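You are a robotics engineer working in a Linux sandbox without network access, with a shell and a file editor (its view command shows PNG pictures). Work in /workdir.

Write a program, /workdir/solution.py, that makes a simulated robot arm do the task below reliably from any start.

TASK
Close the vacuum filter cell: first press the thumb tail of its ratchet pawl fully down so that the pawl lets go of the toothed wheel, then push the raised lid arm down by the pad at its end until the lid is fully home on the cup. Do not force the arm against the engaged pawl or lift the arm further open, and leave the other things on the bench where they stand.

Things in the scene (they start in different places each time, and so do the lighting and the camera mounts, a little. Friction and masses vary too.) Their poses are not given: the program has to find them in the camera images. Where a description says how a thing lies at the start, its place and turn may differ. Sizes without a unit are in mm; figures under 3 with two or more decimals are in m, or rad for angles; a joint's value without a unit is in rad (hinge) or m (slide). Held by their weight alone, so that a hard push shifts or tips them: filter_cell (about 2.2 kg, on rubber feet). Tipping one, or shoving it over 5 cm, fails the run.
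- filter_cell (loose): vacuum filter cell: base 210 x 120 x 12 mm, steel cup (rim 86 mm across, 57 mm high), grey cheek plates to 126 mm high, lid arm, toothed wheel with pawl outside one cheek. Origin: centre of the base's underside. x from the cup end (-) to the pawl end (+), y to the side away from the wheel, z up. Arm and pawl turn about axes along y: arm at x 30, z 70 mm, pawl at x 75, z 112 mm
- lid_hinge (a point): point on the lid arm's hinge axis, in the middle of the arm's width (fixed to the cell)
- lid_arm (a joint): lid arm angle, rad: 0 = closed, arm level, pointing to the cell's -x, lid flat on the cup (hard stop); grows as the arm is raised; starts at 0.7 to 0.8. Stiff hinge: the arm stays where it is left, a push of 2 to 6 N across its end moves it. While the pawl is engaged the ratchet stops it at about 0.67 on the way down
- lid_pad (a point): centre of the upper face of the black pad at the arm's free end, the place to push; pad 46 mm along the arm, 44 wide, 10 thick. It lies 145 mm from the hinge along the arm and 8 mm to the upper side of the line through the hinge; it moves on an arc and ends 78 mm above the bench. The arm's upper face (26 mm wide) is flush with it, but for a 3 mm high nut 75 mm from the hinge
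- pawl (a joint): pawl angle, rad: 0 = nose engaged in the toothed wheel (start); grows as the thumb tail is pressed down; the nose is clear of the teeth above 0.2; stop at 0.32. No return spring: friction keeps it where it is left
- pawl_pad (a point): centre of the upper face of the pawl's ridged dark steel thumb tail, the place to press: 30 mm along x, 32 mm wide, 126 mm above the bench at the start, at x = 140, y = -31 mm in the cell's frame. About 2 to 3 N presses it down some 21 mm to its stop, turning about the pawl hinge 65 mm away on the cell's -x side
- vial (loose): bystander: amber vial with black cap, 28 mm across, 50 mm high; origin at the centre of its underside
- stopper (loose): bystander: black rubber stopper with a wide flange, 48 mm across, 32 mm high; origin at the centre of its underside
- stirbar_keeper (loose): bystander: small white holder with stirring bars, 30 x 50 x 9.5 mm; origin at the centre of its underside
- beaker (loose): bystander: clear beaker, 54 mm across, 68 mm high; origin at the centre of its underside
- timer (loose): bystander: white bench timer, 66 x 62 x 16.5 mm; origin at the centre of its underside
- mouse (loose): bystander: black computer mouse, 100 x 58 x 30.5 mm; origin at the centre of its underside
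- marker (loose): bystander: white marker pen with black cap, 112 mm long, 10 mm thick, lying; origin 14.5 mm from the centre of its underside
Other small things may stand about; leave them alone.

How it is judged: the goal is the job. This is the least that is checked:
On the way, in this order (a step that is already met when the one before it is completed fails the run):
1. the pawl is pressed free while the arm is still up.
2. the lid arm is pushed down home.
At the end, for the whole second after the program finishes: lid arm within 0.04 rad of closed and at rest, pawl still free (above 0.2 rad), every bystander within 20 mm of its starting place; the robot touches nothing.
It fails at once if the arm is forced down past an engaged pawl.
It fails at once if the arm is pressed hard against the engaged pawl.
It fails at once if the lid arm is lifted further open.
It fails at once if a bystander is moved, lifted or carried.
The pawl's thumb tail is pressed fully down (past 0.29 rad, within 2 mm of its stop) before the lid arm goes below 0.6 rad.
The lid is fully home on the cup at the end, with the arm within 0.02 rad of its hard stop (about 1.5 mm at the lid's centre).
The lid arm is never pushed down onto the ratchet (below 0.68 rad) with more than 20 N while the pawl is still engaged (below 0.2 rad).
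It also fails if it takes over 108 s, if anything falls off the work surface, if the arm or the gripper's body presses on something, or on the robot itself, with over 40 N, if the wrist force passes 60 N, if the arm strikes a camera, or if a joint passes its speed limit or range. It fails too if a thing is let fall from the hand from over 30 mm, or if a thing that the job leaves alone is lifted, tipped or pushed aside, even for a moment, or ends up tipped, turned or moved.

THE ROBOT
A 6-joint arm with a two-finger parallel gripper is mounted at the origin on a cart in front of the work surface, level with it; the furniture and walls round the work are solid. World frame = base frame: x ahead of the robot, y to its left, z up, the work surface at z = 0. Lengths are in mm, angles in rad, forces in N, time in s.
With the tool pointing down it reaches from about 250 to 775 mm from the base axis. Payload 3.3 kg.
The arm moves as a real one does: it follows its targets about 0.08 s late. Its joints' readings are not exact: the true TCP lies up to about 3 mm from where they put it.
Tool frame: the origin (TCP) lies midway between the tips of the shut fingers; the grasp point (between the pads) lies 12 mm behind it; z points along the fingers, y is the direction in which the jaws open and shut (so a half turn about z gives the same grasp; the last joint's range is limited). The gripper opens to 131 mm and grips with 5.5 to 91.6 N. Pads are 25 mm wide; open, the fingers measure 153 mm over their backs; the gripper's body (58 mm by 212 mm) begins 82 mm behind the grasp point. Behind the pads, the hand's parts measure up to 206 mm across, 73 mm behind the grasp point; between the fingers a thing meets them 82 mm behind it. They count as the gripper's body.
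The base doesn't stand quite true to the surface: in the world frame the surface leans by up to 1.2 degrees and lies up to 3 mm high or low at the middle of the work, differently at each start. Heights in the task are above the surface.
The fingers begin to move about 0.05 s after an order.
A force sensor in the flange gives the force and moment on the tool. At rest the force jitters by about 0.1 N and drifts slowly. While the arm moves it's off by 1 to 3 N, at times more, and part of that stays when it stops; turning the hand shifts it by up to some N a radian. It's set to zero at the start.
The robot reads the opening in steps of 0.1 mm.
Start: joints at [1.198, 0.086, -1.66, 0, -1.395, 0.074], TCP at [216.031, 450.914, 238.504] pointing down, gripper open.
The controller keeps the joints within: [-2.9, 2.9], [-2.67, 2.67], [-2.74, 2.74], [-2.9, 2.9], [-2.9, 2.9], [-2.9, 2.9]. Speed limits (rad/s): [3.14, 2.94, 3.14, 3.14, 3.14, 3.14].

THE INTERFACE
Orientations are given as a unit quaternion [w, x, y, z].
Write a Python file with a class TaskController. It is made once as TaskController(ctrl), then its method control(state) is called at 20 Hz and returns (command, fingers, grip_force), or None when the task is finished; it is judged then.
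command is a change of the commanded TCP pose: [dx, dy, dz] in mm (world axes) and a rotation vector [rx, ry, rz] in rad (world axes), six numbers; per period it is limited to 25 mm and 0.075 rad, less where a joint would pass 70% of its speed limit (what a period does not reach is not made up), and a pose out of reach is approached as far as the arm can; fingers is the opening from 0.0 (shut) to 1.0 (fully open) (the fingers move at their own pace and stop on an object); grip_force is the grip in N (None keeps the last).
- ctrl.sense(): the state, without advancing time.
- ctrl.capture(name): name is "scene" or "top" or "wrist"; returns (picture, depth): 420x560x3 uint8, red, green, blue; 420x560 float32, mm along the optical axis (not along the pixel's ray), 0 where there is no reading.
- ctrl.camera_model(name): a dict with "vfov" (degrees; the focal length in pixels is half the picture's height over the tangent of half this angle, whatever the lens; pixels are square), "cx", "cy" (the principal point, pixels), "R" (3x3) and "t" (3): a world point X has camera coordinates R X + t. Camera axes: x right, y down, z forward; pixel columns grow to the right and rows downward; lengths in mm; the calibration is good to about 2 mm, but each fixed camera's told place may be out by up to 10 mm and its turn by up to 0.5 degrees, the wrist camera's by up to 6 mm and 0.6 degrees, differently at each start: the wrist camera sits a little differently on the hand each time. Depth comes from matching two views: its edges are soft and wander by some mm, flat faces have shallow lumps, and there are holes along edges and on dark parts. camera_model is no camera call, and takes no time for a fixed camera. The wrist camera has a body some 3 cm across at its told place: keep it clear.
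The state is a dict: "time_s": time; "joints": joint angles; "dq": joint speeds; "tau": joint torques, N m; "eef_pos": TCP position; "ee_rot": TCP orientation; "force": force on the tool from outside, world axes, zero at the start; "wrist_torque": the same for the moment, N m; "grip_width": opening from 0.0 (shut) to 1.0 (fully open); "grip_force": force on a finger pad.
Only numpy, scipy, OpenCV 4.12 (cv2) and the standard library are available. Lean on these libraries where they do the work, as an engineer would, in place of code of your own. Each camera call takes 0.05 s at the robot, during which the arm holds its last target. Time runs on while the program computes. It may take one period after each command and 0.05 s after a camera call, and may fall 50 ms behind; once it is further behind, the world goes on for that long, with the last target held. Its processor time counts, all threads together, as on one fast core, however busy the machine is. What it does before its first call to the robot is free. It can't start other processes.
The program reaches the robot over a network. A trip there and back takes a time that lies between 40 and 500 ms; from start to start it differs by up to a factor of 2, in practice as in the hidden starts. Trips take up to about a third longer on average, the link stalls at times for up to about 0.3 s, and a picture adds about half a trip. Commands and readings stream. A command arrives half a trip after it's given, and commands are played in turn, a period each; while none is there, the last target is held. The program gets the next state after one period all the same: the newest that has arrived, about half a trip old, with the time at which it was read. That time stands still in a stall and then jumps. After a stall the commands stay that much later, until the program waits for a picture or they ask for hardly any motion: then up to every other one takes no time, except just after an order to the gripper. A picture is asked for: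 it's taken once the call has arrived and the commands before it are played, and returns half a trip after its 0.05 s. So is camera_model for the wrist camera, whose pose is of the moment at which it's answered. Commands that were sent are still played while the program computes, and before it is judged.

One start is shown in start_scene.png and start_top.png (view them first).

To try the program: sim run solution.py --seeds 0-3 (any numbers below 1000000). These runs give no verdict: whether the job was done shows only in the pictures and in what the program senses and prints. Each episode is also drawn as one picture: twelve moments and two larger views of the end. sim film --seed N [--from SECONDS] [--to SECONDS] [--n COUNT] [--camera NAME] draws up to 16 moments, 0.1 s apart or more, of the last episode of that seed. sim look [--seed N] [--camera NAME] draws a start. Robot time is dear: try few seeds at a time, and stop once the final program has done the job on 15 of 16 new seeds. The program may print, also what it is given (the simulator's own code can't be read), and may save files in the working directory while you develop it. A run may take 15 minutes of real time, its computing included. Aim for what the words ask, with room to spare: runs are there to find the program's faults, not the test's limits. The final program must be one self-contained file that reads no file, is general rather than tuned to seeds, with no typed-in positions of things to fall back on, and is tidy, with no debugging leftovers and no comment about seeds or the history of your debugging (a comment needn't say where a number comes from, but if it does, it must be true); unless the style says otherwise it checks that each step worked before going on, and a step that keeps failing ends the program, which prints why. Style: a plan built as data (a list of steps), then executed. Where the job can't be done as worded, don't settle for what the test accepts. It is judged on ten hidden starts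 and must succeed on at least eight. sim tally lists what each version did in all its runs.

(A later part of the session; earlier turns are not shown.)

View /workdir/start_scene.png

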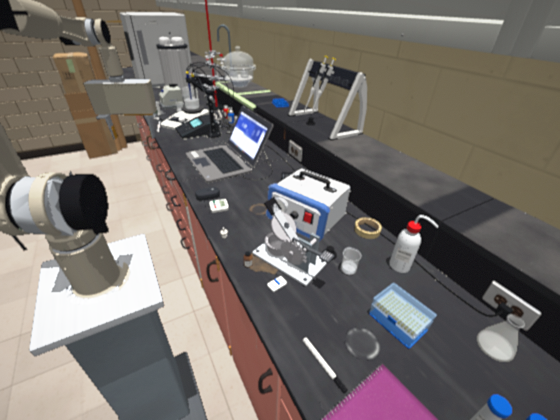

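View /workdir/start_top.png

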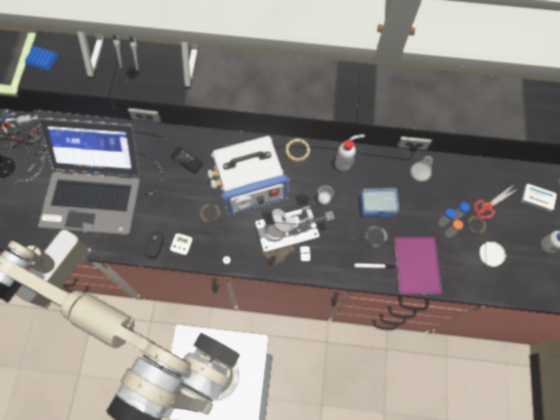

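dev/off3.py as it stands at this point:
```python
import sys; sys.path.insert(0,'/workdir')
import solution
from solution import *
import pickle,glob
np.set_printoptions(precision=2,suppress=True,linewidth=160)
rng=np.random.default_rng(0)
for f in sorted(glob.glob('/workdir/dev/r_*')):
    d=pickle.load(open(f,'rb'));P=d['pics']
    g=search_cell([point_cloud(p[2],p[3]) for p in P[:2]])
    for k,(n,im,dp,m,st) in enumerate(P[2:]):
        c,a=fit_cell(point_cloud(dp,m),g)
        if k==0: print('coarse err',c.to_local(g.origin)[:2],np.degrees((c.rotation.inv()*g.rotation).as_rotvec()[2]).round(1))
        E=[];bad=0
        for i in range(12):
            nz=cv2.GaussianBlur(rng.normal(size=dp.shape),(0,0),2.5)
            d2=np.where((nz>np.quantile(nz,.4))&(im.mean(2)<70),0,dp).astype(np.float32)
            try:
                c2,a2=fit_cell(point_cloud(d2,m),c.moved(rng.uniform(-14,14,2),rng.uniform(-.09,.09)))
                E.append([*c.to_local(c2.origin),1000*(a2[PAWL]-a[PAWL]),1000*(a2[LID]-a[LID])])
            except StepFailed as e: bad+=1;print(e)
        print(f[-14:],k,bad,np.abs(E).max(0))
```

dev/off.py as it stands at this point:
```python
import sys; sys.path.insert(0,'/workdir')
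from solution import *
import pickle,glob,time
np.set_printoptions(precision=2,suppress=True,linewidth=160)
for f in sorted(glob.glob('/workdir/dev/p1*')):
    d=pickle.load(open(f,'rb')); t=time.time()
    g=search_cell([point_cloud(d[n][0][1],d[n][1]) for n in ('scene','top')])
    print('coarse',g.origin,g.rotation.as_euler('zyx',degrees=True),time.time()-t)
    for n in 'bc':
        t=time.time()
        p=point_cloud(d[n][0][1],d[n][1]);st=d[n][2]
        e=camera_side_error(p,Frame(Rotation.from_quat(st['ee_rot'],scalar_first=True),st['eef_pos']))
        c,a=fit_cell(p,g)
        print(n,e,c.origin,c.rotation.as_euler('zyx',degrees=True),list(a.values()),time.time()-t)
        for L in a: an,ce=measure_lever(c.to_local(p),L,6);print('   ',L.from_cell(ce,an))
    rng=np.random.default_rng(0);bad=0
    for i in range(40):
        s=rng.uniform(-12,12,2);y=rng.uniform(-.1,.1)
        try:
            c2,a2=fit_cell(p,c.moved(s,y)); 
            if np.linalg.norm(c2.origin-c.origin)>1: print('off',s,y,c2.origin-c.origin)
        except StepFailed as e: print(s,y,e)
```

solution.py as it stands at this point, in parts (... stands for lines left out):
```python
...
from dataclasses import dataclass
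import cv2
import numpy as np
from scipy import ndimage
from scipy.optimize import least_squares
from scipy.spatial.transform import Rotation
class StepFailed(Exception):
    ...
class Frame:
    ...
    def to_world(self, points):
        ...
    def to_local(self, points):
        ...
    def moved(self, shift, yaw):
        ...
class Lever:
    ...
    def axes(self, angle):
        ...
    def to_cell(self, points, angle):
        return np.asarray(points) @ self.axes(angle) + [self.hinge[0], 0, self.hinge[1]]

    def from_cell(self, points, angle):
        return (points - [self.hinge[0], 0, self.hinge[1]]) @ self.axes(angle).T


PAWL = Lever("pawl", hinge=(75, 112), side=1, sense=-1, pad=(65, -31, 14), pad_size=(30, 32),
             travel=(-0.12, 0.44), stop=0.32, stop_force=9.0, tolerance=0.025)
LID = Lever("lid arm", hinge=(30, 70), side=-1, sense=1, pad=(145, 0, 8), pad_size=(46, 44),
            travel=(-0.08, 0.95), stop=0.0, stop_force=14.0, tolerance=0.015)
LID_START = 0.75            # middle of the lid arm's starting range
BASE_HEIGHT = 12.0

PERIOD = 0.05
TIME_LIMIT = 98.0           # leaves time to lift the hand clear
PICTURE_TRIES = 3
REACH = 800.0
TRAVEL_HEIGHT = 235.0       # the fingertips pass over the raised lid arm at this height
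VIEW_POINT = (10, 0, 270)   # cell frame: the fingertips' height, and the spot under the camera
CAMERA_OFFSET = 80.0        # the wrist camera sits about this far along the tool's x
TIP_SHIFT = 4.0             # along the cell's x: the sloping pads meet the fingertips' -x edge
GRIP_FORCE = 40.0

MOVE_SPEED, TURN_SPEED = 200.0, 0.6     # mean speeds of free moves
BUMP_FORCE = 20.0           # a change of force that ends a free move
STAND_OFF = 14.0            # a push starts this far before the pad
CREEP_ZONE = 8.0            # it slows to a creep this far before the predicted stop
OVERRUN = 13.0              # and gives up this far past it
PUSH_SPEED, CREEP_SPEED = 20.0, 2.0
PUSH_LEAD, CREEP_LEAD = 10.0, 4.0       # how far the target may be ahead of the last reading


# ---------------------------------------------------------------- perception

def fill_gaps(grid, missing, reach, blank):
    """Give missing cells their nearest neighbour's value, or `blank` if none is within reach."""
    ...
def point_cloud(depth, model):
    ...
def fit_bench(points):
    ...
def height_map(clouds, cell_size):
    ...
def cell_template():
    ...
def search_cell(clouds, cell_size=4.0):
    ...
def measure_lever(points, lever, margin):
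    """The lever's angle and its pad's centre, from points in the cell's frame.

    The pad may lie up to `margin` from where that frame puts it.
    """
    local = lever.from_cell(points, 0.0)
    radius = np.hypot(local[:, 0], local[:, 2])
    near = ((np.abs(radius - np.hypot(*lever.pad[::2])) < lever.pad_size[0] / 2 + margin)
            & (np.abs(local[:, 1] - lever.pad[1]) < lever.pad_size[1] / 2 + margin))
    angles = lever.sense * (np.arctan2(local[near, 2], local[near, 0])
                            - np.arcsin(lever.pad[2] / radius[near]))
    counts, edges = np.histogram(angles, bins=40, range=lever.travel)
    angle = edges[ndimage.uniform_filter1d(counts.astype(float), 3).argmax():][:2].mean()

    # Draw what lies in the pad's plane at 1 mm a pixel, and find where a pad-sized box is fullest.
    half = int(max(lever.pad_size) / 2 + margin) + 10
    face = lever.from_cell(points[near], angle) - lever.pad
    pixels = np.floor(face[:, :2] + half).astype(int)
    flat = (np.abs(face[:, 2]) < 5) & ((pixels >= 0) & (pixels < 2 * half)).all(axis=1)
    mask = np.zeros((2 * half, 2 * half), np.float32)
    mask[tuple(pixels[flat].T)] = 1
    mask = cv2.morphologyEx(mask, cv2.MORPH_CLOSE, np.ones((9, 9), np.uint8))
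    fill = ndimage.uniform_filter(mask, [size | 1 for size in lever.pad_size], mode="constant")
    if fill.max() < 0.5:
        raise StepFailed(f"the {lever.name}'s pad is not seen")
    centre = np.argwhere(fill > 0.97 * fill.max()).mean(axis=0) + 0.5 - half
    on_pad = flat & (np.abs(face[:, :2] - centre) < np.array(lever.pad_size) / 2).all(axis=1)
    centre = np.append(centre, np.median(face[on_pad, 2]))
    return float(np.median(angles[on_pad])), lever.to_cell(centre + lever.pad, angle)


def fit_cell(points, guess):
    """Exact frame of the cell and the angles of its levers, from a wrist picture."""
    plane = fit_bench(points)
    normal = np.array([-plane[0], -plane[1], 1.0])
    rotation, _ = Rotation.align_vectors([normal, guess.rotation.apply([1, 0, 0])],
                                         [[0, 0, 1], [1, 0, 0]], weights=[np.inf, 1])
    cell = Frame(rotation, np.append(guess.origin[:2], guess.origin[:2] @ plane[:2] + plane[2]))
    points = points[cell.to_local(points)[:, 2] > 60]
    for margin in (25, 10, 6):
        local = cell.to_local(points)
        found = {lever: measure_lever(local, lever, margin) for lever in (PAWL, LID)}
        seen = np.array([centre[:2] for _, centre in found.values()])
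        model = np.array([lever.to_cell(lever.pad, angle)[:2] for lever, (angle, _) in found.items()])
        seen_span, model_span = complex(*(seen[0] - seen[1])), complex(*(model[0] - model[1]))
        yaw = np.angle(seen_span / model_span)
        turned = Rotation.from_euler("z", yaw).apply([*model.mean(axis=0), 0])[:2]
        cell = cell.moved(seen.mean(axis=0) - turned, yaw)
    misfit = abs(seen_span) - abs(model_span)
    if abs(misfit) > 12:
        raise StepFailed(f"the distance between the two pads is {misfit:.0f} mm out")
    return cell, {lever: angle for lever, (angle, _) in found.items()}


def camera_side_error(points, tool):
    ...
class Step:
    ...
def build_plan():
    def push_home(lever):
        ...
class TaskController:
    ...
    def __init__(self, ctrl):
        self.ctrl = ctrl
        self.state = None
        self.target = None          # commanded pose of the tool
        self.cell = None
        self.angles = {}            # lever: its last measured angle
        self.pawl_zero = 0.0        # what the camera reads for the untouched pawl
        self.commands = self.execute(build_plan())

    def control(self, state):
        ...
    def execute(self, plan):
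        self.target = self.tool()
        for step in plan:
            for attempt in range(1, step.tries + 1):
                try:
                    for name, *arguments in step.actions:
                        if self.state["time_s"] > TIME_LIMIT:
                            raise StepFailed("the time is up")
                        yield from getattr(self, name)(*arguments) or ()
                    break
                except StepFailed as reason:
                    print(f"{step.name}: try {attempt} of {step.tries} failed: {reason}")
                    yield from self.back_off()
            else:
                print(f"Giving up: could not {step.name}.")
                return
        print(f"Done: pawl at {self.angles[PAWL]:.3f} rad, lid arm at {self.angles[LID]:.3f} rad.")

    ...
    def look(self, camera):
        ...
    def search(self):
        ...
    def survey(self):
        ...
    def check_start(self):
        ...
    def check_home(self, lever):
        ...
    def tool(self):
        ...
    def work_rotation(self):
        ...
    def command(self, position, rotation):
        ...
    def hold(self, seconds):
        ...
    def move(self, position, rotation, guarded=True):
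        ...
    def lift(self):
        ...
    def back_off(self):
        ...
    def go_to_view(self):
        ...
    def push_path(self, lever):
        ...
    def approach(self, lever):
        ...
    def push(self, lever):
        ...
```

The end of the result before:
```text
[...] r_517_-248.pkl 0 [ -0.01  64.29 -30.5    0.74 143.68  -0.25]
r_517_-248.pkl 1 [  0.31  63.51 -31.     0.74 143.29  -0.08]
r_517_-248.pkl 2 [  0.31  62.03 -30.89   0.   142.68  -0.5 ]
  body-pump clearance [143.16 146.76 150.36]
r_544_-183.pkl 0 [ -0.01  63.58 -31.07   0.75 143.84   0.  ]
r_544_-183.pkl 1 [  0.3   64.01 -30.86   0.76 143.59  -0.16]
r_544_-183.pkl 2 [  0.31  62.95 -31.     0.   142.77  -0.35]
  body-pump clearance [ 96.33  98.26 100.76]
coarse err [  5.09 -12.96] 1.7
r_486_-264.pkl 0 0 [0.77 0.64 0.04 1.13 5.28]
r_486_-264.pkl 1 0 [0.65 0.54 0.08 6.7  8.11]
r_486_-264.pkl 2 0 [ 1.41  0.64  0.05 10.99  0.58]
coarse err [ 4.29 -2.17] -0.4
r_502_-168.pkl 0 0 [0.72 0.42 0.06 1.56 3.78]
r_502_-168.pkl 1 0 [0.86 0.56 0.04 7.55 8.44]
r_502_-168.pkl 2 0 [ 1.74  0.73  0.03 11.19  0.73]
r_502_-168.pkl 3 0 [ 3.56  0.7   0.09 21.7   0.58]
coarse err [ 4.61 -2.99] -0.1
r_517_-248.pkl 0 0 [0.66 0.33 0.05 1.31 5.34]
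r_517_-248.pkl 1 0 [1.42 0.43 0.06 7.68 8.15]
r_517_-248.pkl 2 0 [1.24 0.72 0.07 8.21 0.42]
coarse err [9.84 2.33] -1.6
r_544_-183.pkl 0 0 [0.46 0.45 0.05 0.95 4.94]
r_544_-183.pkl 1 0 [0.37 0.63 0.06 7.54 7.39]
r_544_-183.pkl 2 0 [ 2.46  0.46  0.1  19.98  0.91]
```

```bash
cd /workdir; python3 - <<'E'
s=open('solution.py').read()
def r(a,b):
    global s
    assert s.count(a)==1,a
    s=s.replace(a,b)
r('''                            raise StepFailed("the time is up")
''','''                            print(f"Giving up: no time left to {step.name}.")
                            yield from self.back_off()
                            return
''')
r("stop=0.32, stop_force=9.0","stop=0.32, stop_force=9.0")
r("REACH = 800.0\n","REACH = 800.0               # the bench and the cell are looked for within this of the base\n")
r("PUSH_LEAD, CREEP_LEAD = 10.0, 4.0       #","PUSH_LEAD, CREEP_LEAD = 10.0, 4.0       #")
r("        self.angles = {}            # lever: its last measured angle","        self.angles = {}            # last measured angle of each lever")
r("    counts, edges = np.histogram(angles, bins=40, range=lever.travel)\n","    # Each point at the pad's radius votes for the angle that would put the pad's face through it.\n    counts, edges = np.histogram(angles, bins=40, range=lever.travel)\n")
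r('''    for margin in (25, 10, 6):
''','''    # Shift and turn the frame until both pads are where the model has them.
    for margin in (25, 10, 6):
''')
open('solution.py','w').write(s)
E
cat solution.py; sim run solution.py --seeds 100-103
```

```text
"""Close the vacuum filter cell: press the ratchet pawl free, then push the lid arm home.

The fixed cameras give the cell's rough place, the wrist camera its exact pose and
both joint angles. Each pad is pushed along its arc with the shut fingertips until
the force shows the hard stop, and the result is then measured in a new picture.
Lengths are in mm, angles in rad, forces in N, times in s.
"""
from dataclasses import dataclass

import cv2
import numpy as np
from scipy import ndimage
from scipy.optimize import least_squares
from scipy.spatial.transform import Rotation


class StepFailed(Exception):
    """A step did not do what it should; the message says why."""


# ------------------------------------------------------------------ geometry

@dataclass(frozen=True)
class Frame:
    """A rigid frame, given in world coordinates."""
    rotation: Rotation
    origin: np.ndarray

    def to_world(self, points):
        return self.rotation.apply(points) + self.origin

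    def to_local(self, points):
        return self.rotation.apply(points - self.origin, inverse=True)

    def moved(self, shift, yaw):
        """This frame shifted in its own x-y plane and turned about its own z."""
        return Frame(self.rotation * Rotation.from_euler("z", yaw), self.to_world([*shift, 0.0]))


@dataclass(frozen=True)
class Lever:
    """A hinged part of the cell with a pad to push, in the cell's frame.

    Its own coordinates are: along the lever from the hinge, across it (the
    cell's y), and up from it.
    """
    name: str
    hinge: tuple        # x, z
    side: int           # the lever points to this side of the cell's x
    sense: int          # +1 if a growing angle raises the pad
    pad: tuple          # centre of the pad's upper face, lever coordinates
    pad_size: tuple     # along, across
    travel: tuple       # the angles at which the pad is looked for
    stop: float         # angle of the hard stop
    stop_force: float   # a push this hard means that the stop is reached
    tolerance: float    # a measured angle this near the stop counts as home

    def axes(self, angle):
        c, s = np.cos(angle), self.sense * np.sin(angle)
        return np.array([[self.side * c, 0, s], [0, 1, 0], [-self.side * s, 0, c]])

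    def to_cell(self, points, angle):
        return np.asarray(points) @ self.axes(angle) + [self.hinge[0], 0, self.hinge[1]]

    def from_cell(self, points, angle):
        return (points - [self.hinge[0], 0, self.hinge[1]]) @ self.axes(angle).T


PAWL = Lever("pawl", hinge=(75, 112), side=1, sense=-1, pad=(65, -31, 14), pad_size=(30, 32),
             travel=(-0.12, 0.44), stop=0.32, stop_force=9.0, tolerance=0.025)
LID = Lever("lid arm", hinge=(30, 70), side=-1, sense=1, pad=(145, 0, 8), pad_size=(46, 44),
            travel=(-0.08, 0.95), stop=0.0, stop_force=14.0, tolerance=0.015)
LID_START = 0.75            # middle of the lid arm's starting range
BASE_HEIGHT = 12.0

PERIOD = 0.05
TIME_LIMIT = 98.0           # leaves time to lift the hand clear
PICTURE_TRIES = 3
REACH = 800.0               # the bench and the cell are looked for within this of the base
TRAVEL_HEIGHT = 235.0       # the fingertips pass over the raised lid arm at this height
VIEW_POINT = (10, 0, 270)   # cell frame: the fingertips' height, and the spot under the camera
CAMERA_OFFSET = 80.0        # the wrist camera sits about this far along the tool's x
TIP_SHIFT = 4.0             # along the cell's x: the sloping pads meet the fingertips' -x edge
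GRIP_FORCE = 40.0

MOVE_SPEED, TURN_SPEED = 200.0, 0.6     # mean speeds of free moves
BUMP_FORCE = 20.0           # a change of force that ends a free move
STAND_OFF = 14.0            # a push starts this far before the pad
CREEP_ZONE = 8.0            # it slows to a creep this far before the predicted stop
OVERRUN = 13.0              # and gives up this far past it
PUSH_SPEED, CREEP_SPEED = 20.0, 2.0
PUSH_LEAD, CREEP_LEAD = 10.0, 4.0       # how far the target may be ahead of the last reading


# ---------------------------------------------------------------- perception

def fill_gaps(grid, missing, reach, blank):
    """Give missing cells their nearest neighbour's value, or `blank` if none is within reach."""
    gap, nearest = ndimage.distance_transform_edt(missing, return_indices=True)
    return np.where(gap <= reach, grid[tuple(nearest)], blank)


def point_cloud(depth, model):
    """World points of a depth picture, with small holes filled and blurred depth edges left out."""
    depth = fill_gaps(depth, depth <= 0, 5, 0).astype(np.float32)
    jump = cv2.morphologyEx(depth, cv2.MORPH_GRADIENT, np.ones((3, 3), np.uint8))
    rows, cols = np.nonzero((depth > 0) & (jump < 0.04 * depth))
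    focal = depth.shape[0] / 2 / np.tan(np.radians(model["vfov"]) / 2)
    rays = np.column_stack([(cols - model["cx"]) / focal, (rows - model["cy"]) / focal, np.ones(len(rows))])
    return (rays * depth[rows, cols, None] - model["t"]) @ np.asarray(model["R"])


def fit_bench(points):
    """Coefficients (a, b, c) of the bench plane z = a x + b y + c."""
    low = points[(np.abs(points[:, 2]) < 30) & (np.hypot(*points[:, :2].T) < REACH)]
    if len(low) < 1000:
        raise StepFailed("the bench is not in view")
    low = low[::len(low) // 4000 + 1]
    design = np.column_stack([low[:, :2], np.ones(len(low))])
    plane = np.array([0.0, 0.0, np.median(low[:, 2])])
    for scale in (4.0, 1.0):
        plane = least_squares(lambda p: design @ p - low[:, 2], plane, jac=lambda p: design,
                              loss="cauchy", f_scale=scale, x_scale="jac").x
    return plane


def height_map(clouds, cell_size):
    """Heights above the bench on a square grid centred on the robot; NaN where unseen."""
    count = int(2 * (REACH + 200) / cell_size)
    heights = np.full((count, count), -np.inf)
    for points in clouds:
        plane = fit_bench(points)
        z = points[:, 2] - points[:, :2] @ plane[:2] - plane[2]
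        index = np.floor(points[:, :2] / cell_size + count / 2).astype(int)
        keep = (z > -30) & (z < 260) & ((index >= 0) & (index < count)).all(axis=1)
        np.maximum.at(heights, tuple(index[keep].T), z[keep])
    return fill_gaps(heights, np.isinf(heights), 1.5, np.nan)


def cell_template():
    """Points of the open cell as seen from above, and weights that give each part an equal say."""
    pawl_pad = PAWL.to_cell(PAWL.pad, 0.0)
    parts = [
        [LID.to_cell((s, y, LID.pad[2]), LID_START) for s in range(60, 161, 16) for y in (-8, 8)],
        [pawl_pad + (x, y, 0) for x in (-8, 0, 8) for y in (-8, 0, 8)],
        [(x, y, BASE_HEIGHT) for x in range(-95, 96, 19) for y in (-54, 54)],
        [(-120, y, 0) for y in (-30, 0, 30)]
        + [pawl_pad * (1, 1, 0) + (x, y, 0) for x, y in ((0, 40), (0, -40), (35, 0), (35, 30), (35, -30))],
    ]
    weights = np.concatenate([np.full(len(part), 1 / len(part) / len(parts)) for part in parts])
    return np.vstack(parts), weights


def search_cell(clouds, cell_size=4.0):
    """Rough frame of the cell: try every turn at every spot as high as the raised lid pad."""
    heights = height_map(clouds, cell_size)
    count = len(heights)
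    template, weights = cell_template()
    pad = LID.to_cell(LID.pad, LID_START)
    spots = (np.argwhere(np.abs(heights - pad[2]) < 12) + 0.5 - count / 2) * cell_size
    spots = spots[np.hypot(*spots.T) < REACH]
    if len(spots) == 0:
        raise StepFailed("nothing on the bench is as high as the raised lid arm")
    best_score, best = 0.0, None
    for yaw in np.radians(np.arange(0, 360, 2)):
        turn = Rotation.from_euler("z", yaw)
        places = spots[:, None] + turn.apply(template - pad)[:, :2]
        index = np.clip((places / cell_size + count / 2).astype(int), 0, count - 1)
        error = heights[index[..., 0], index[..., 1]] - template[:, 2]
        scores = np.nan_to_num(np.clip(1 - (error / 20) ** 2, 0, 1), nan=0.3) @ weights
        if scores.max() > best_score:
            best_score = scores.max()
            best = Frame(turn, np.append(spots[scores.argmax()] - turn.apply(pad)[:2], 0.0))
    if best_score < 0.65:
        raise StepFailed(f"nothing on the bench looks like the open cell (best match {best_score:.2f})")
    return best


def measure_lever(points, lever, margin):
    """The lever's angle and its pad's centre, from points in the cell's frame.

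    The pad may lie up to `margin` from where that frame puts it.
    """
    local = lever.from_cell(points, 0.0)
    radius = np.hypot(local[:, 0], local[:, 2])
    near = ((np.abs(radius - np.hypot(*lever.pad[::2])) < lever.pad_size[0] / 2 + margin)
            & (np.abs(local[:, 1] - lever.pad[1]) < lever.pad_size[1] / 2 + margin))
    angles = lever.sense * (np.arctan2(local[near, 2], local[near, 0])
                            - np.arcsin(lever.pad[2] / radius[near]))
    # Each point at the pad's radius votes for the angle that would put the pad's face through it.
    counts, edges = np.histogram(angles, bins=40, range=lever.travel)
    angle = edges[ndimage.uniform_filter1d(counts.astype(float), 3).argmax():][:2].mean()

    # Draw what lies in the pad's plane at 1 mm a pixel, and find where a pad-sized box is fullest.
    half = int(max(lever.pad_size) / 2 + margin) + 10
    face = lever.from_cell(points[near], angle) - lever.pad
    pixels = np.floor(face[:, :2] + half).astype(int)
    flat = (np.abs(face[:, 2]) < 5) & ((pixels >= 0) & (pixels < 2 * half)).all(axis=1)
    mask = np.zeros((2 * half, 2 * half), np.float32)
    mask[tuple(pixels[flat].T)] = 1
    mask = cv2.morphologyEx(mask, cv2.MORPH_CLOSE, np.ones((9, 9), np.uint8))
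    fill = ndimage.uniform_filter(mask, [size | 1 for size in lever.pad_size], mode="constant")
    if fill.max() < 0.5:
        raise StepFailed(f"the {lever.name}'s pad is not seen")
    centre = np.argwhere(fill > 0.97 * fill.max()).mean(axis=0) + 0.5 - half
    on_pad = flat & (np.abs(face[:, :2] - centre) < np.array(lever.pad_size) / 2).all(axis=1)
    centre = np.append(centre, np.median(face[on_pad, 2]))
    return float(np.median(angles[on_pad])), lever.to_cell(centre + lever.pad, angle)


def fit_cell(points, guess):
    """Exact frame of the cell and the angles of its levers, from a wrist picture."""
    plane = fit_bench(points)
    normal = np.array([-plane[0], -plane[1], 1.0])
    rotation, _ = Rotation.align_vectors([normal, guess.rotation.apply([1, 0, 0])],
                                         [[0, 0, 1], [1, 0, 0]], weights=[np.inf, 1])
    cell = Frame(rotation, np.append(guess.origin[:2], guess.origin[:2] @ plane[:2] + plane[2]))
    points = points[cell.to_local(points)[:, 2] > 60]
    # Shift and turn the frame until both pads are where the model has them.
    for margin in (25, 10, 6):
        local = cell.to_local(points)
        found = {lever: measure_lever(local, lever, margin) for lever in (PAWL, LID)}
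        seen = np.array([centre[:2] for _, centre in found.values()])
        model = np.array([lever.to_cell(lever.pad, angle)[:2] for lever, (angle, _) in found.items()])
        seen_span, model_span = complex(*(seen[0] - seen[1])), complex(*(model[0] - model[1]))
        yaw = np.angle(seen_span / model_span)
        turned = Rotation.from_euler("z", yaw).apply([*model.mean(axis=0), 0])[:2]
        cell = cell.moved(seen.mean(axis=0) - turned, yaw)
    misfit = abs(seen_span) - abs(model_span)
    if abs(misfit) > 12:
        raise StepFailed(f"the distance between the two pads is {misfit:.0f} mm out")
    return cell, {lever: angle for lever, (angle, _) in found.items()}


def camera_side_error(points, tool):
    """How far along the tool's y the wrist camera sees the shut fingers from their true place."""
    local = tool.to_local(points)
    fingers = local[(np.abs(local - (10, 0, -25)) < (12, 25, 15)).all(axis=1)]
    if len(fingers) < 100:
        raise StepFailed("the wrist camera does not see the fingers")
    return np.percentile(fingers[:, 1], (5, 95)).mean()


# ---------------------------------------------------------------------- plan

@dataclass(frozen=True)
class Step:
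    """Actions are (name of a TaskController method, arguments...); any may raise StepFailed."""
    name: str
    actions: list
    tries: int = 3


def build_plan():
    def push_home(lever):
        return [("approach", lever), ("push", lever), ("lift",),
                ("go_to_view",), ("survey",), ("check_home", lever)]

    return [
        Step("find the cell", [("search",)]),
        Step("measure the cell", [("lift",), ("go_to_view",), ("survey",), ("check_start",)]),
        Step("press the pawl free", push_home(PAWL)),
        Step("push the lid arm home", [("check_home", PAWL), *push_home(LID), ("check_home", PAWL)]),
    ]


class TaskController:
    """Executes the plan. Actions that move the arm are generators of commands, one a period."""

    def __init__(self, ctrl):
        self.ctrl = ctrl
        self.state = None
        self.target = None          # commanded pose of the tool
        self.cell = None
        self.angles = {}            # last measured angle of each lever
        self.pawl_zero = 0.0        # what the camera reads for the untouched pawl
        self.commands = self.execute(build_plan())

    def control(self, state):
        self.state = state
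        command = next(self.commands, None)
        return None if command is None else (command, 0.0, GRIP_FORCE)

    def execute(self, plan):
        self.target = self.tool()
        for step in plan:
            for attempt in range(1, step.tries + 1):
                try:
                    for name, *arguments in step.actions:
                        if self.state["time_s"] > TIME_LIMIT:
                            print(f"Giving up: no time left to {step.name}.")
                            yield from self.back_off()
                            return
                        yield from getattr(self, name)(*arguments) or ()
                    break
                except StepFailed as reason:
                    print(f"{step.name}: try {attempt} of {step.tries} failed: {reason}")
                    yield from self.back_off()
            else:
                print(f"Giving up: could not {step.name}.")
                return
        print(f"Done: pawl at {self.angles[PAWL]:.3f} rad, lid arm at {self.angles[LID]:.3f} rad.")

    # Looking

    def look(self, camera):
        _, depth = self.ctrl.capture(camera)
        return point_cloud(depth, self.ctrl.camera_model(camera))

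    def search(self):
        self.cell = search_cell([self.look("scene"), self.look("top")])

    def survey(self):
        """Measure the cell and its levers with the wrist camera; a poor picture is taken again."""
        for _ in range(PICTURE_TRIES):
            points, tool = self.look("wrist"), self.tool()
            try:
                points -= tool.rotation.apply([0, camera_side_error(points, tool), 0])
                self.cell, self.angles = fit_cell(points, self.cell)
            except StepFailed as reason:
                print(f"poor wrist picture: {reason}")
            else:
                self.angles[PAWL] -= self.pawl_zero
                return
        raise StepFailed("the cell could not be measured")

    def check_start(self):
        pawl, lid = self.angles[PAWL], self.angles[LID]
        if abs(pawl) > 0.08 or abs(lid - LID_START) > 0.1:
            raise StepFailed(f"pawl at {pawl:.2f} rad and lid arm at {lid:.2f} rad is not a start")
        self.pawl_zero, self.angles[PAWL] = pawl, 0.0

    def check_home(self, lever):
        short = lever.sense * (self.angles[lever] - lever.stop)
        if short > lever.tolerance:
            raise StepFailed(f"the {lever.name} is {short:.3f} rad short of its stop")

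    # Moving

    def tool(self):
        return Frame(Rotation.from_quat(self.state["ee_rot"], scalar_first=True),
                     np.array(self.state["eef_pos"]))

    def work_rotation(self):
        """Fingers down, the long gripper body along the cell, the camera away from the robot."""
        side = 1 if self.cell.rotation.apply([0, 1, 0]) @ self.cell.origin > 0 else -1
        return self.cell.rotation * Rotation.from_matrix([[0, side, 0], [side, 0, 0], [0, 0, -1]])

    def command(self, position, rotation):
        change = np.concatenate([position - self.target.origin,
                                 (rotation * self.target.rotation.inv()).as_rotvec()])
        self.target = Frame(rotation, position)
        return change

    def hold(self, seconds):
        for _ in range(round(seconds / PERIOD)):
            yield np.zeros(6)

    def move(self, position, rotation, guarded=True):
        """Move in a straight line, easing in and out, and wait until the arm has got there."""
        start, start_force = self.target, np.array(self.state["force"])
        shift, turn = position - start.origin, (rotation * start.rotation.inv()).as_rotvec()
        seconds = 0.4 + max(np.linalg.norm(shift) / MOVE_SPEED, np.linalg.norm(turn) / TURN_SPEED)
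        for phase in np.linspace(0, np.pi, int(seconds / PERIOD) + 1)[1:]:
            if guarded and np.linalg.norm(self.state["force"] - start_force) > BUMP_FORCE:
                raise StepFailed("the hand ran into something")
            share = (1 - np.cos(phase)) / 2
            yield self.command(start.origin + share * shift, Rotation.from_rotvec(share * turn) * start.rotation)
        for _ in range(round(3.0 / PERIOD)):
            if (np.linalg.norm(self.state["eef_pos"] - position) < 2.0
                    and np.abs(self.state["dq"]).max() < 0.015):
                return
            yield np.zeros(6)
        self.target = self.tool()
        raise StepFailed("the arm did not reach its target")

    def lift(self):
        position = self.target.origin.copy()
        if position[2] < TRAVEL_HEIGHT:
            position[2] = TRAVEL_HEIGHT
            yield from self.move(position, self.target.rotation, guarded=False)

    def back_off(self):
        try:
            yield from self.lift()
        except StepFailed as reason:
            print(f"could not lift the hand clear: {reason}")

    def go_to_view(self):
        rotation = self.work_rotation()
        yield from self.move(self.cell.to_world(VIEW_POINT) - rotation.apply([CAMERA_OFFSET, 0, 0]), rotation)

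    def push_path(self, lever):
        """TCP points on the lever's arc, from before the pad to past the stop, and the way left to the stop."""
        radius = np.hypot(*lever.pad[::2])
        to_stop = lever.sense * (self.angles[lever] - lever.stop) * radius
        remaining = np.linspace(to_stop + STAND_OFF, -OVERRUN - CREEP_LEAD, 1500)
        path = np.array([lever.to_cell(lever.pad, lever.stop + lever.sense * way / radius)
                         for way in remaining])
        return self.cell.to_world(path + (TIP_SHIFT, 0, 0)), remaining

    def approach(self, lever):
        start, rotation = self.push_path(lever)[0][0], self.work_rotation()
        yield from self.move(np.append(start[:2], TRAVEL_HEIGHT), rotation)
        yield from self.move(start, rotation)

    def push(self, lever):
        """Follow the lever's arc until the force shows the hard stop.

        Readings come late, so the target is never let run far ahead of the last
        one. That bounds the force however slow the link is.
        """
        path, remaining = self.push_path(lever)
        yield from self.hold(0.3)
        rest_force = np.array(self.state["force"])
        sag = self.state["eef_pos"] - self.target.origin
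        way, deadline = remaining[0], min(self.state["time_s"] + 35.0, TIME_LIMIT)
        while self.state["time_s"] < deadline:
            seen = remaining[np.linalg.norm(path + sag - self.state["eef_pos"], axis=1).argmin()]
            force = np.linalg.norm(self.state["force"] - rest_force)
            if force > lever.stop_force:
                if seen > 2 * CREEP_ZONE:
                    raise StepFailed(f"the {lever.name} resists with {force:.0f} N, {seen:.0f} mm before its stop")
                return
            if seen < -OVERRUN:
                raise StepFailed(f"the {lever.name}'s stop was not felt")
            lead = np.clip(CREEP_LEAD + seen - CREEP_ZONE, CREEP_LEAD, PUSH_LEAD)
            speed = np.clip(3.0 * (way - CREEP_ZONE), CREEP_SPEED, PUSH_SPEED)
            way = max(way - speed * PERIOD, min(way, seen - lead))
            position = np.array([np.interp(-way, -remaining, axis) for axis in path.T])
            yield self.command(position, self.target.rotation)
        raise StepFailed(f"pushing the {lever.name} took too long")
seed 100: ran (50.55 s, 0.23 s of it while the program computed)
  peaks (forces smoothed over 0.04 s; joint_speed as a share of its limit): {'wrist_N': 25.14, 'joint_speed': 0.25}
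  printed:
    Done: pawl at 0.324 rad, lid arm at 0.002 rad.
seed 101: ran (45.71 s, 0.22 s of it while the program computed)
  peaks (forces smoothed over 0.04 s; joint_speed as a share of its limit): {'wrist_N': 21.08, 'joint_speed': 0.25}
  printed:
    Done: pawl at 0.325 rad, lid arm at 0.004 rad.
seed 102: ran (41.43 s, 0.23 s of it while the program computed)
  peaks (forces smoothed over 0.04 s; joint_speed as a share of its limit): {'wrist_N': 20.69, 'joint_speed': 0.26}
  printed:
    Done: pawl at 0.326 rad, lid arm at 0.002 rad.
seed 103: ran (52.42 s, 0.22 s of it while the program computed)
  peaks (forces smoothed over 0.04 s; joint_speed as a share of its limit): {'wrist_N': 27.37, 'joint_speed': 0.27}
  printed:
    Done: pawl at 0.328 rad, lid arm at 0.003 rad.
seed 100 drawn, picture: /workdir/pics/film_14_100.png
seed 101 drawn, picture: /workdir/pics/film_14_101.png
seed 102 drawn, picture: /workdir/pics/film_14_102.png
seed 103 drawn, picture: /workdir/pics/film_14_103.png
4 run
```

```bash
cd /workdir; cat > dev/off4.py <<'E'
import pickle,glob,sys,types
src=open('/workdir/solution.py').read().replace("        if scores.max() > best_score:","        ALL.append((yaw,scores.max()))\n        if scores.max() > best_score:")
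m=types.ModuleType('m');sys.modules['m']=m;m.ALL=[];exec(src,m.__dict__)
import numpy as np
for f in sorted(glob.glob('/workdir/dev/r_*')+glob.glob('/workdir/dev/p1*')):
    d=pickle.load(open(f,'rb'))
    cl=[m.point_cloud(p[2],p[3]) for p in d['pics'][:2]] if 'pics' in d else [m.point_cloud(d[n][0][1],d[n][1]) for n in('scene','top')]
    m.ALL.clear();m.search_cell(cl);A=np.array(m.ALL);b=A[A[:,1].argmax()]
    far=np.abs((A[:,0]-b[0]+np.pi)%(2*np.pi)-np.pi)>.4
    print(f[-14:],round(b[1],2),A[far,1].max().round(2))
E
python3 dev/off4.py
```

View /workdir/pics/film_14_103.png

```text
dev/p1_492.pkl 0.88 0.58
dev/p1_553.pkl 0.89 0.58
r_486_-264.pkl 0.92 0.58
r_502_-168.pkl 0.93 0.58
r_517_-248.pkl 0.89 0.6
r_544_-183.pkl 0.9 0.61
```

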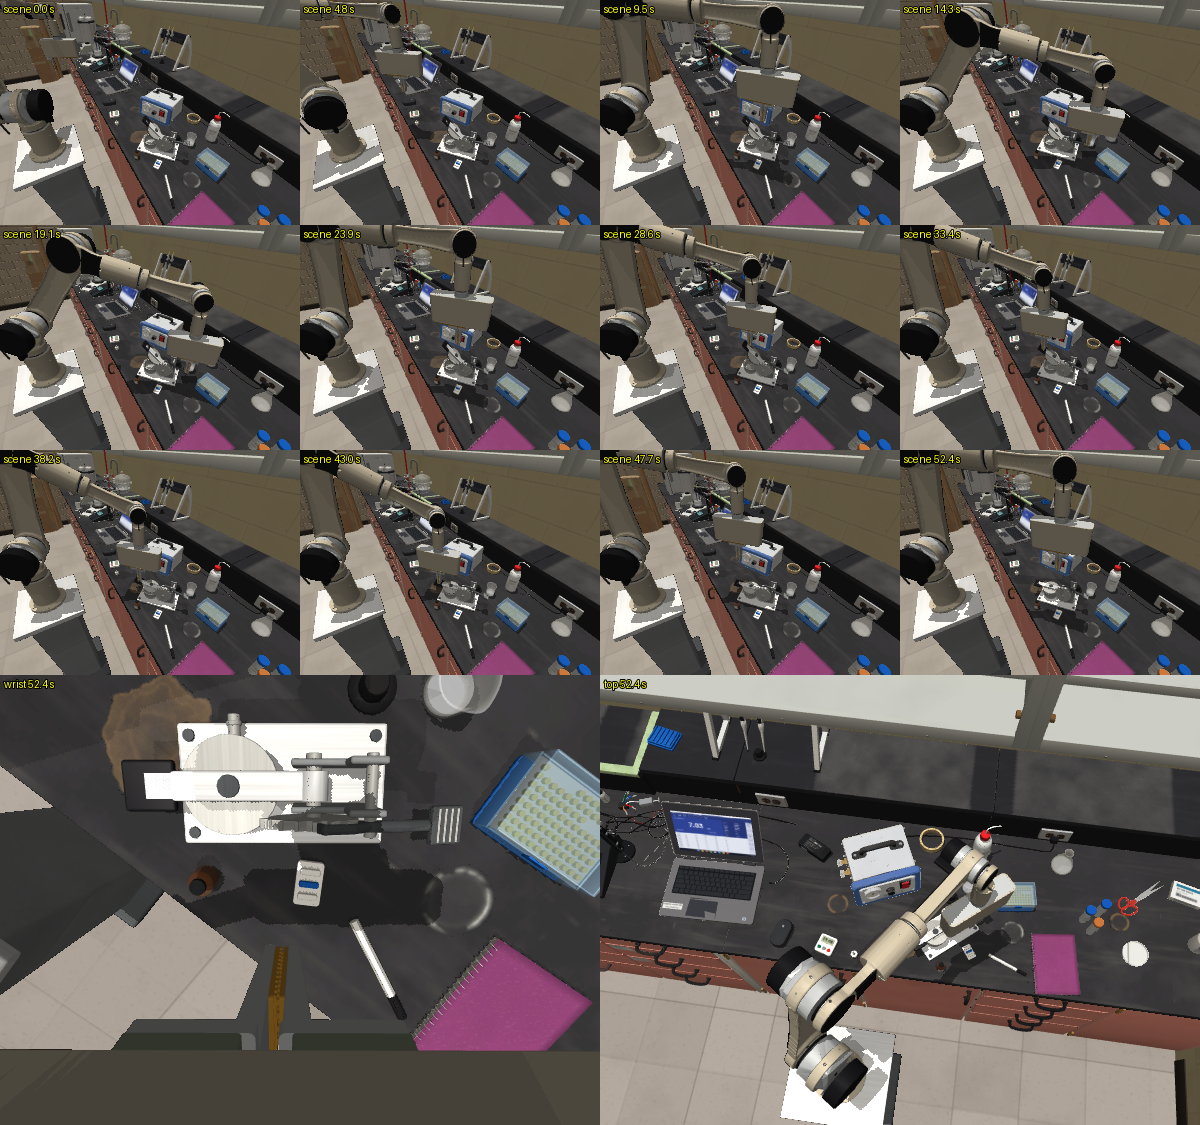

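```bash
cd /workdir; sim run solution.py --seeds 104-109; sim run solution.py --seeds 110-115; sim tally
```

```text
seed 104: ran (48.64 s, 0.23 s of it while the program computed)
  peaks (forces smoothed over 0.04 s; joint_speed as a share of its limit): {'wrist_N': 23.1, 'joint_speed': 0.26}
  printed:
    Done: pawl at 0.326 rad, lid arm at 0.003 rad.
seed 105: ran (53.58 s, 0.24 s of it while the program computed)
  peaks (forces smoothed over 0.04 s; joint_speed as a share of its limit): {'wrist_N': 22.75, 'joint_speed': 0.26}
  printed:
    Done: pawl at 0.329 rad, lid arm at 0.002 rad.
seed 106: ran (52.89 s, 0.23 s of it while the program computed)
  peaks (forces smoothed over 0.04 s; joint_speed as a share of its limit): {'wrist_N': 26.98, 'joint_speed': 0.26}
  printed:
    Done: pawl at 0.324 rad, lid arm at 0.004 rad.
seed 107: ran (44.25 s, 0.24 s of it while the program computed)
  peaks (forces smoothed over 0.04 s; joint_speed as a share of its limit): {'wrist_N': 22.34, 'joint_speed': 0.25}
  printed:
    Done: pawl at 0.320 rad, lid arm at 0.006 rad.
seed 108: ran (43.11 s, 0.21 s of it while the program computed)
  peaks (forces smoothed over 0.04 s; joint_speed as a share of its limit): {'wrist_N': 21.85, 'joint_speed': 0.25}
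  printed:
    Done: pawl at 0.324 rad, lid arm at 0.004 rad.
seed 109: ran (51.18 s, 0.2 s of it while the program computed)
  peaks (forces smoothed over 0.04 s; joint_speed as a share of its limit): {'wrist_N': 24.25, 'joint_speed': 0.27}
  printed:
    Done: pawl at 0.325 rad, lid arm at 0.004 rad.
seed 104 drawn, picture: /workdir/pics/film_20_104.png
seed 105 drawn, picture: /workdir/pics/film_20_105.png
seed 106 drawn, picture: /workdir/pics/film_20_106.png
seed 107 drawn, picture: /workdir/pics/film_20_107.png
seed 108 drawn, picture: /workdir/pics/film_20_108.png
seed 109 drawn, picture: /workdir/pics/film_20_109.png
6 run
seed 110: ran (52.65 s, 0.24 s of it while the program computed)
  peaks (forces smoothed over 0.04 s; joint_speed as a share of its limit): {'wrist_N': 20.4, 'joint_speed': 0.25}
  printed:
    Done: pawl at 0.326 rad, lid arm at 0.001 rad.
seed 111: ran (53.58 s, 0.22 s of it while the program computed)
  peaks (forces smoothed over 0.04 s; joint_speed as a share of its limit): {'wrist_N': 24.51, 'joint_speed': 0.26}
  printed:
    Done: pawl at 0.327 rad, lid arm at 0.002 rad.
seed 112: ran (53.46 s, 0.23 s of it while the program computed)
  peaks (forces smoothed over 0.04 s; joint_speed as a share of its limit): {'wrist_N': 24.02, 'joint_speed': 0.25}
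  printed:
    Done: pawl at 0.330 rad, lid arm at 0.002 rad.
seed 113: ran (52.13 s, 0.22 s of it while the program computed)
  peaks (forces smoothed over 0.04 s; joint_speed as a share of its limit): {'wrist_N': 26.39, 'joint_speed': 0.27}
  printed:
    Done: pawl at 0.324 rad, lid arm at 0.005 rad.
seed 114: ran (46.87 s, 0.21 s of it while the program computed)
  peaks (forces smoothed over 0.04 s; joint_speed as a share of its limit): {'wrist_N': 24.81, 'joint_speed': 0.26}
  printed:
    Done: pawl at 0.326 rad, lid arm at 0.002 rad.
seed 115: ran (45.41 s, 0.2 s of it while the program computed)
  peaks (forces smoothed over 0.04 s; joint_speed as a share of its limit): {'wrist_N': 26.13, 'joint_speed': 0.26}
  printed:
    Done: pawl at 0.329 rad, lid arm at 0.004 rad.
seed 110 drawn, picture: /workdir/pics/film_26_110.png
seed 111 drawn, picture: /workdir/pics/film_26_111.png
seed 112 drawn, picture: /workdir/pics/film_26_112.png
seed 113 drawn, picture: /workdir/pics/film_26_113.png
seed 114 drawn, picture: /workdir/pics/film_26_114.png
seed 115 drawn, picture: /workdir/pics/film_26_115.png
6 run
version 1, dev/probe0.py: 2 runs, on seeds 0-1; peak wrist force 0 N, highest fall 0 mm, largest shift of a thing to be left alone 0 mm
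version 2, dev/probe1.py: 2 runs, on seeds 0-1; peak wrist force 2 N, highest fall 0 mm, largest shift of a thing to be left alone 0 mm
version 3, dev/logged.py: 2 runs, on seeds 0-1; peak wrist force 19 N, highest fall 0 mm, largest shift of a thing to be left alone 0 mm
version 4, dev/logged.py: 4 runs, on seeds 12,15,20,24; peak wrist force 25 N, highest fall 0 mm, largest shift of a thing to be left alone 0 mm
version 5, solution.py as it stands: 16 runs, on seeds 100-115; peak wrist force 27 N, highest fall 0 mm, largest shift of a thing to be left alone 0 mm
```

```bash
cd /workdir; python3 -c "
import cv2,numpy as np,glob
c=[cv2.resize(cv2.imread(glob.glob(f'pics/film_*_{s}.png')[0])[675:975,:600],None,fx=.8,fy=.8,interpolation=cv2.INTER_AREA) for s in range(100,116)]
cv2.imwrite('/tmp/m.png',np.vstack([np.hstack(c[k:k+4]) for k in range(0,16,4)]))"
```

View /tmp/m.png

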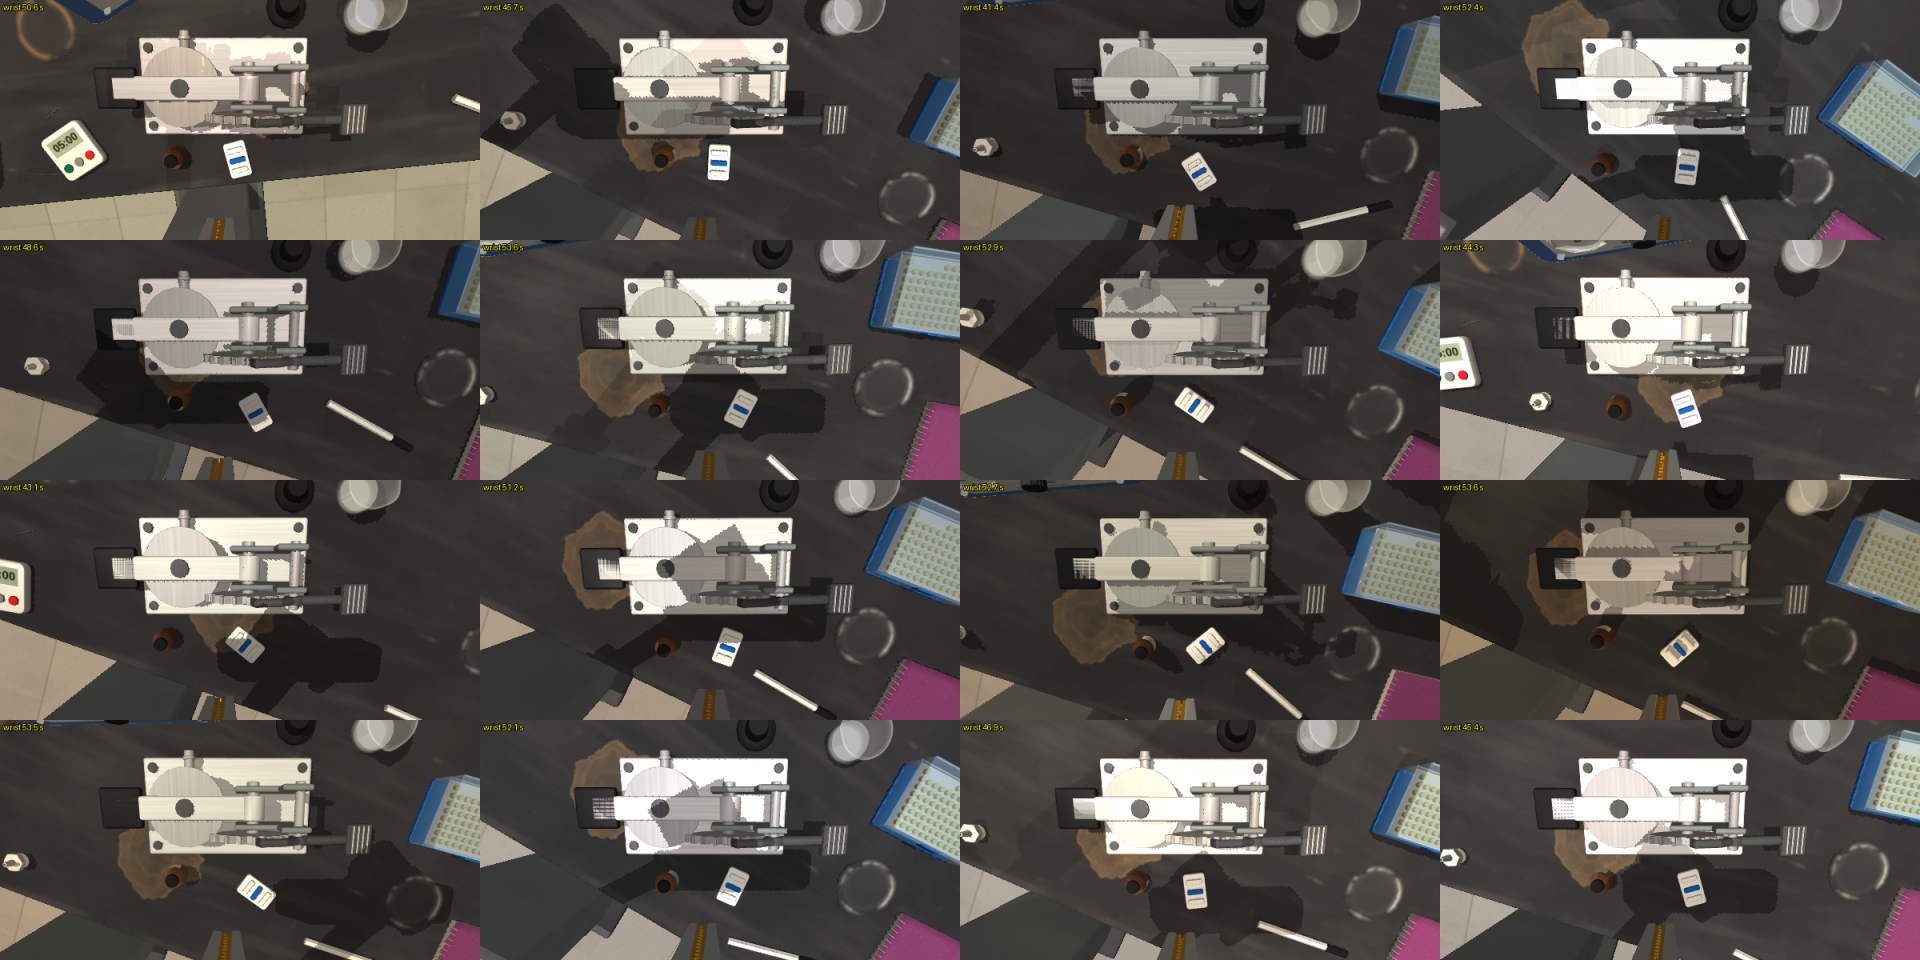

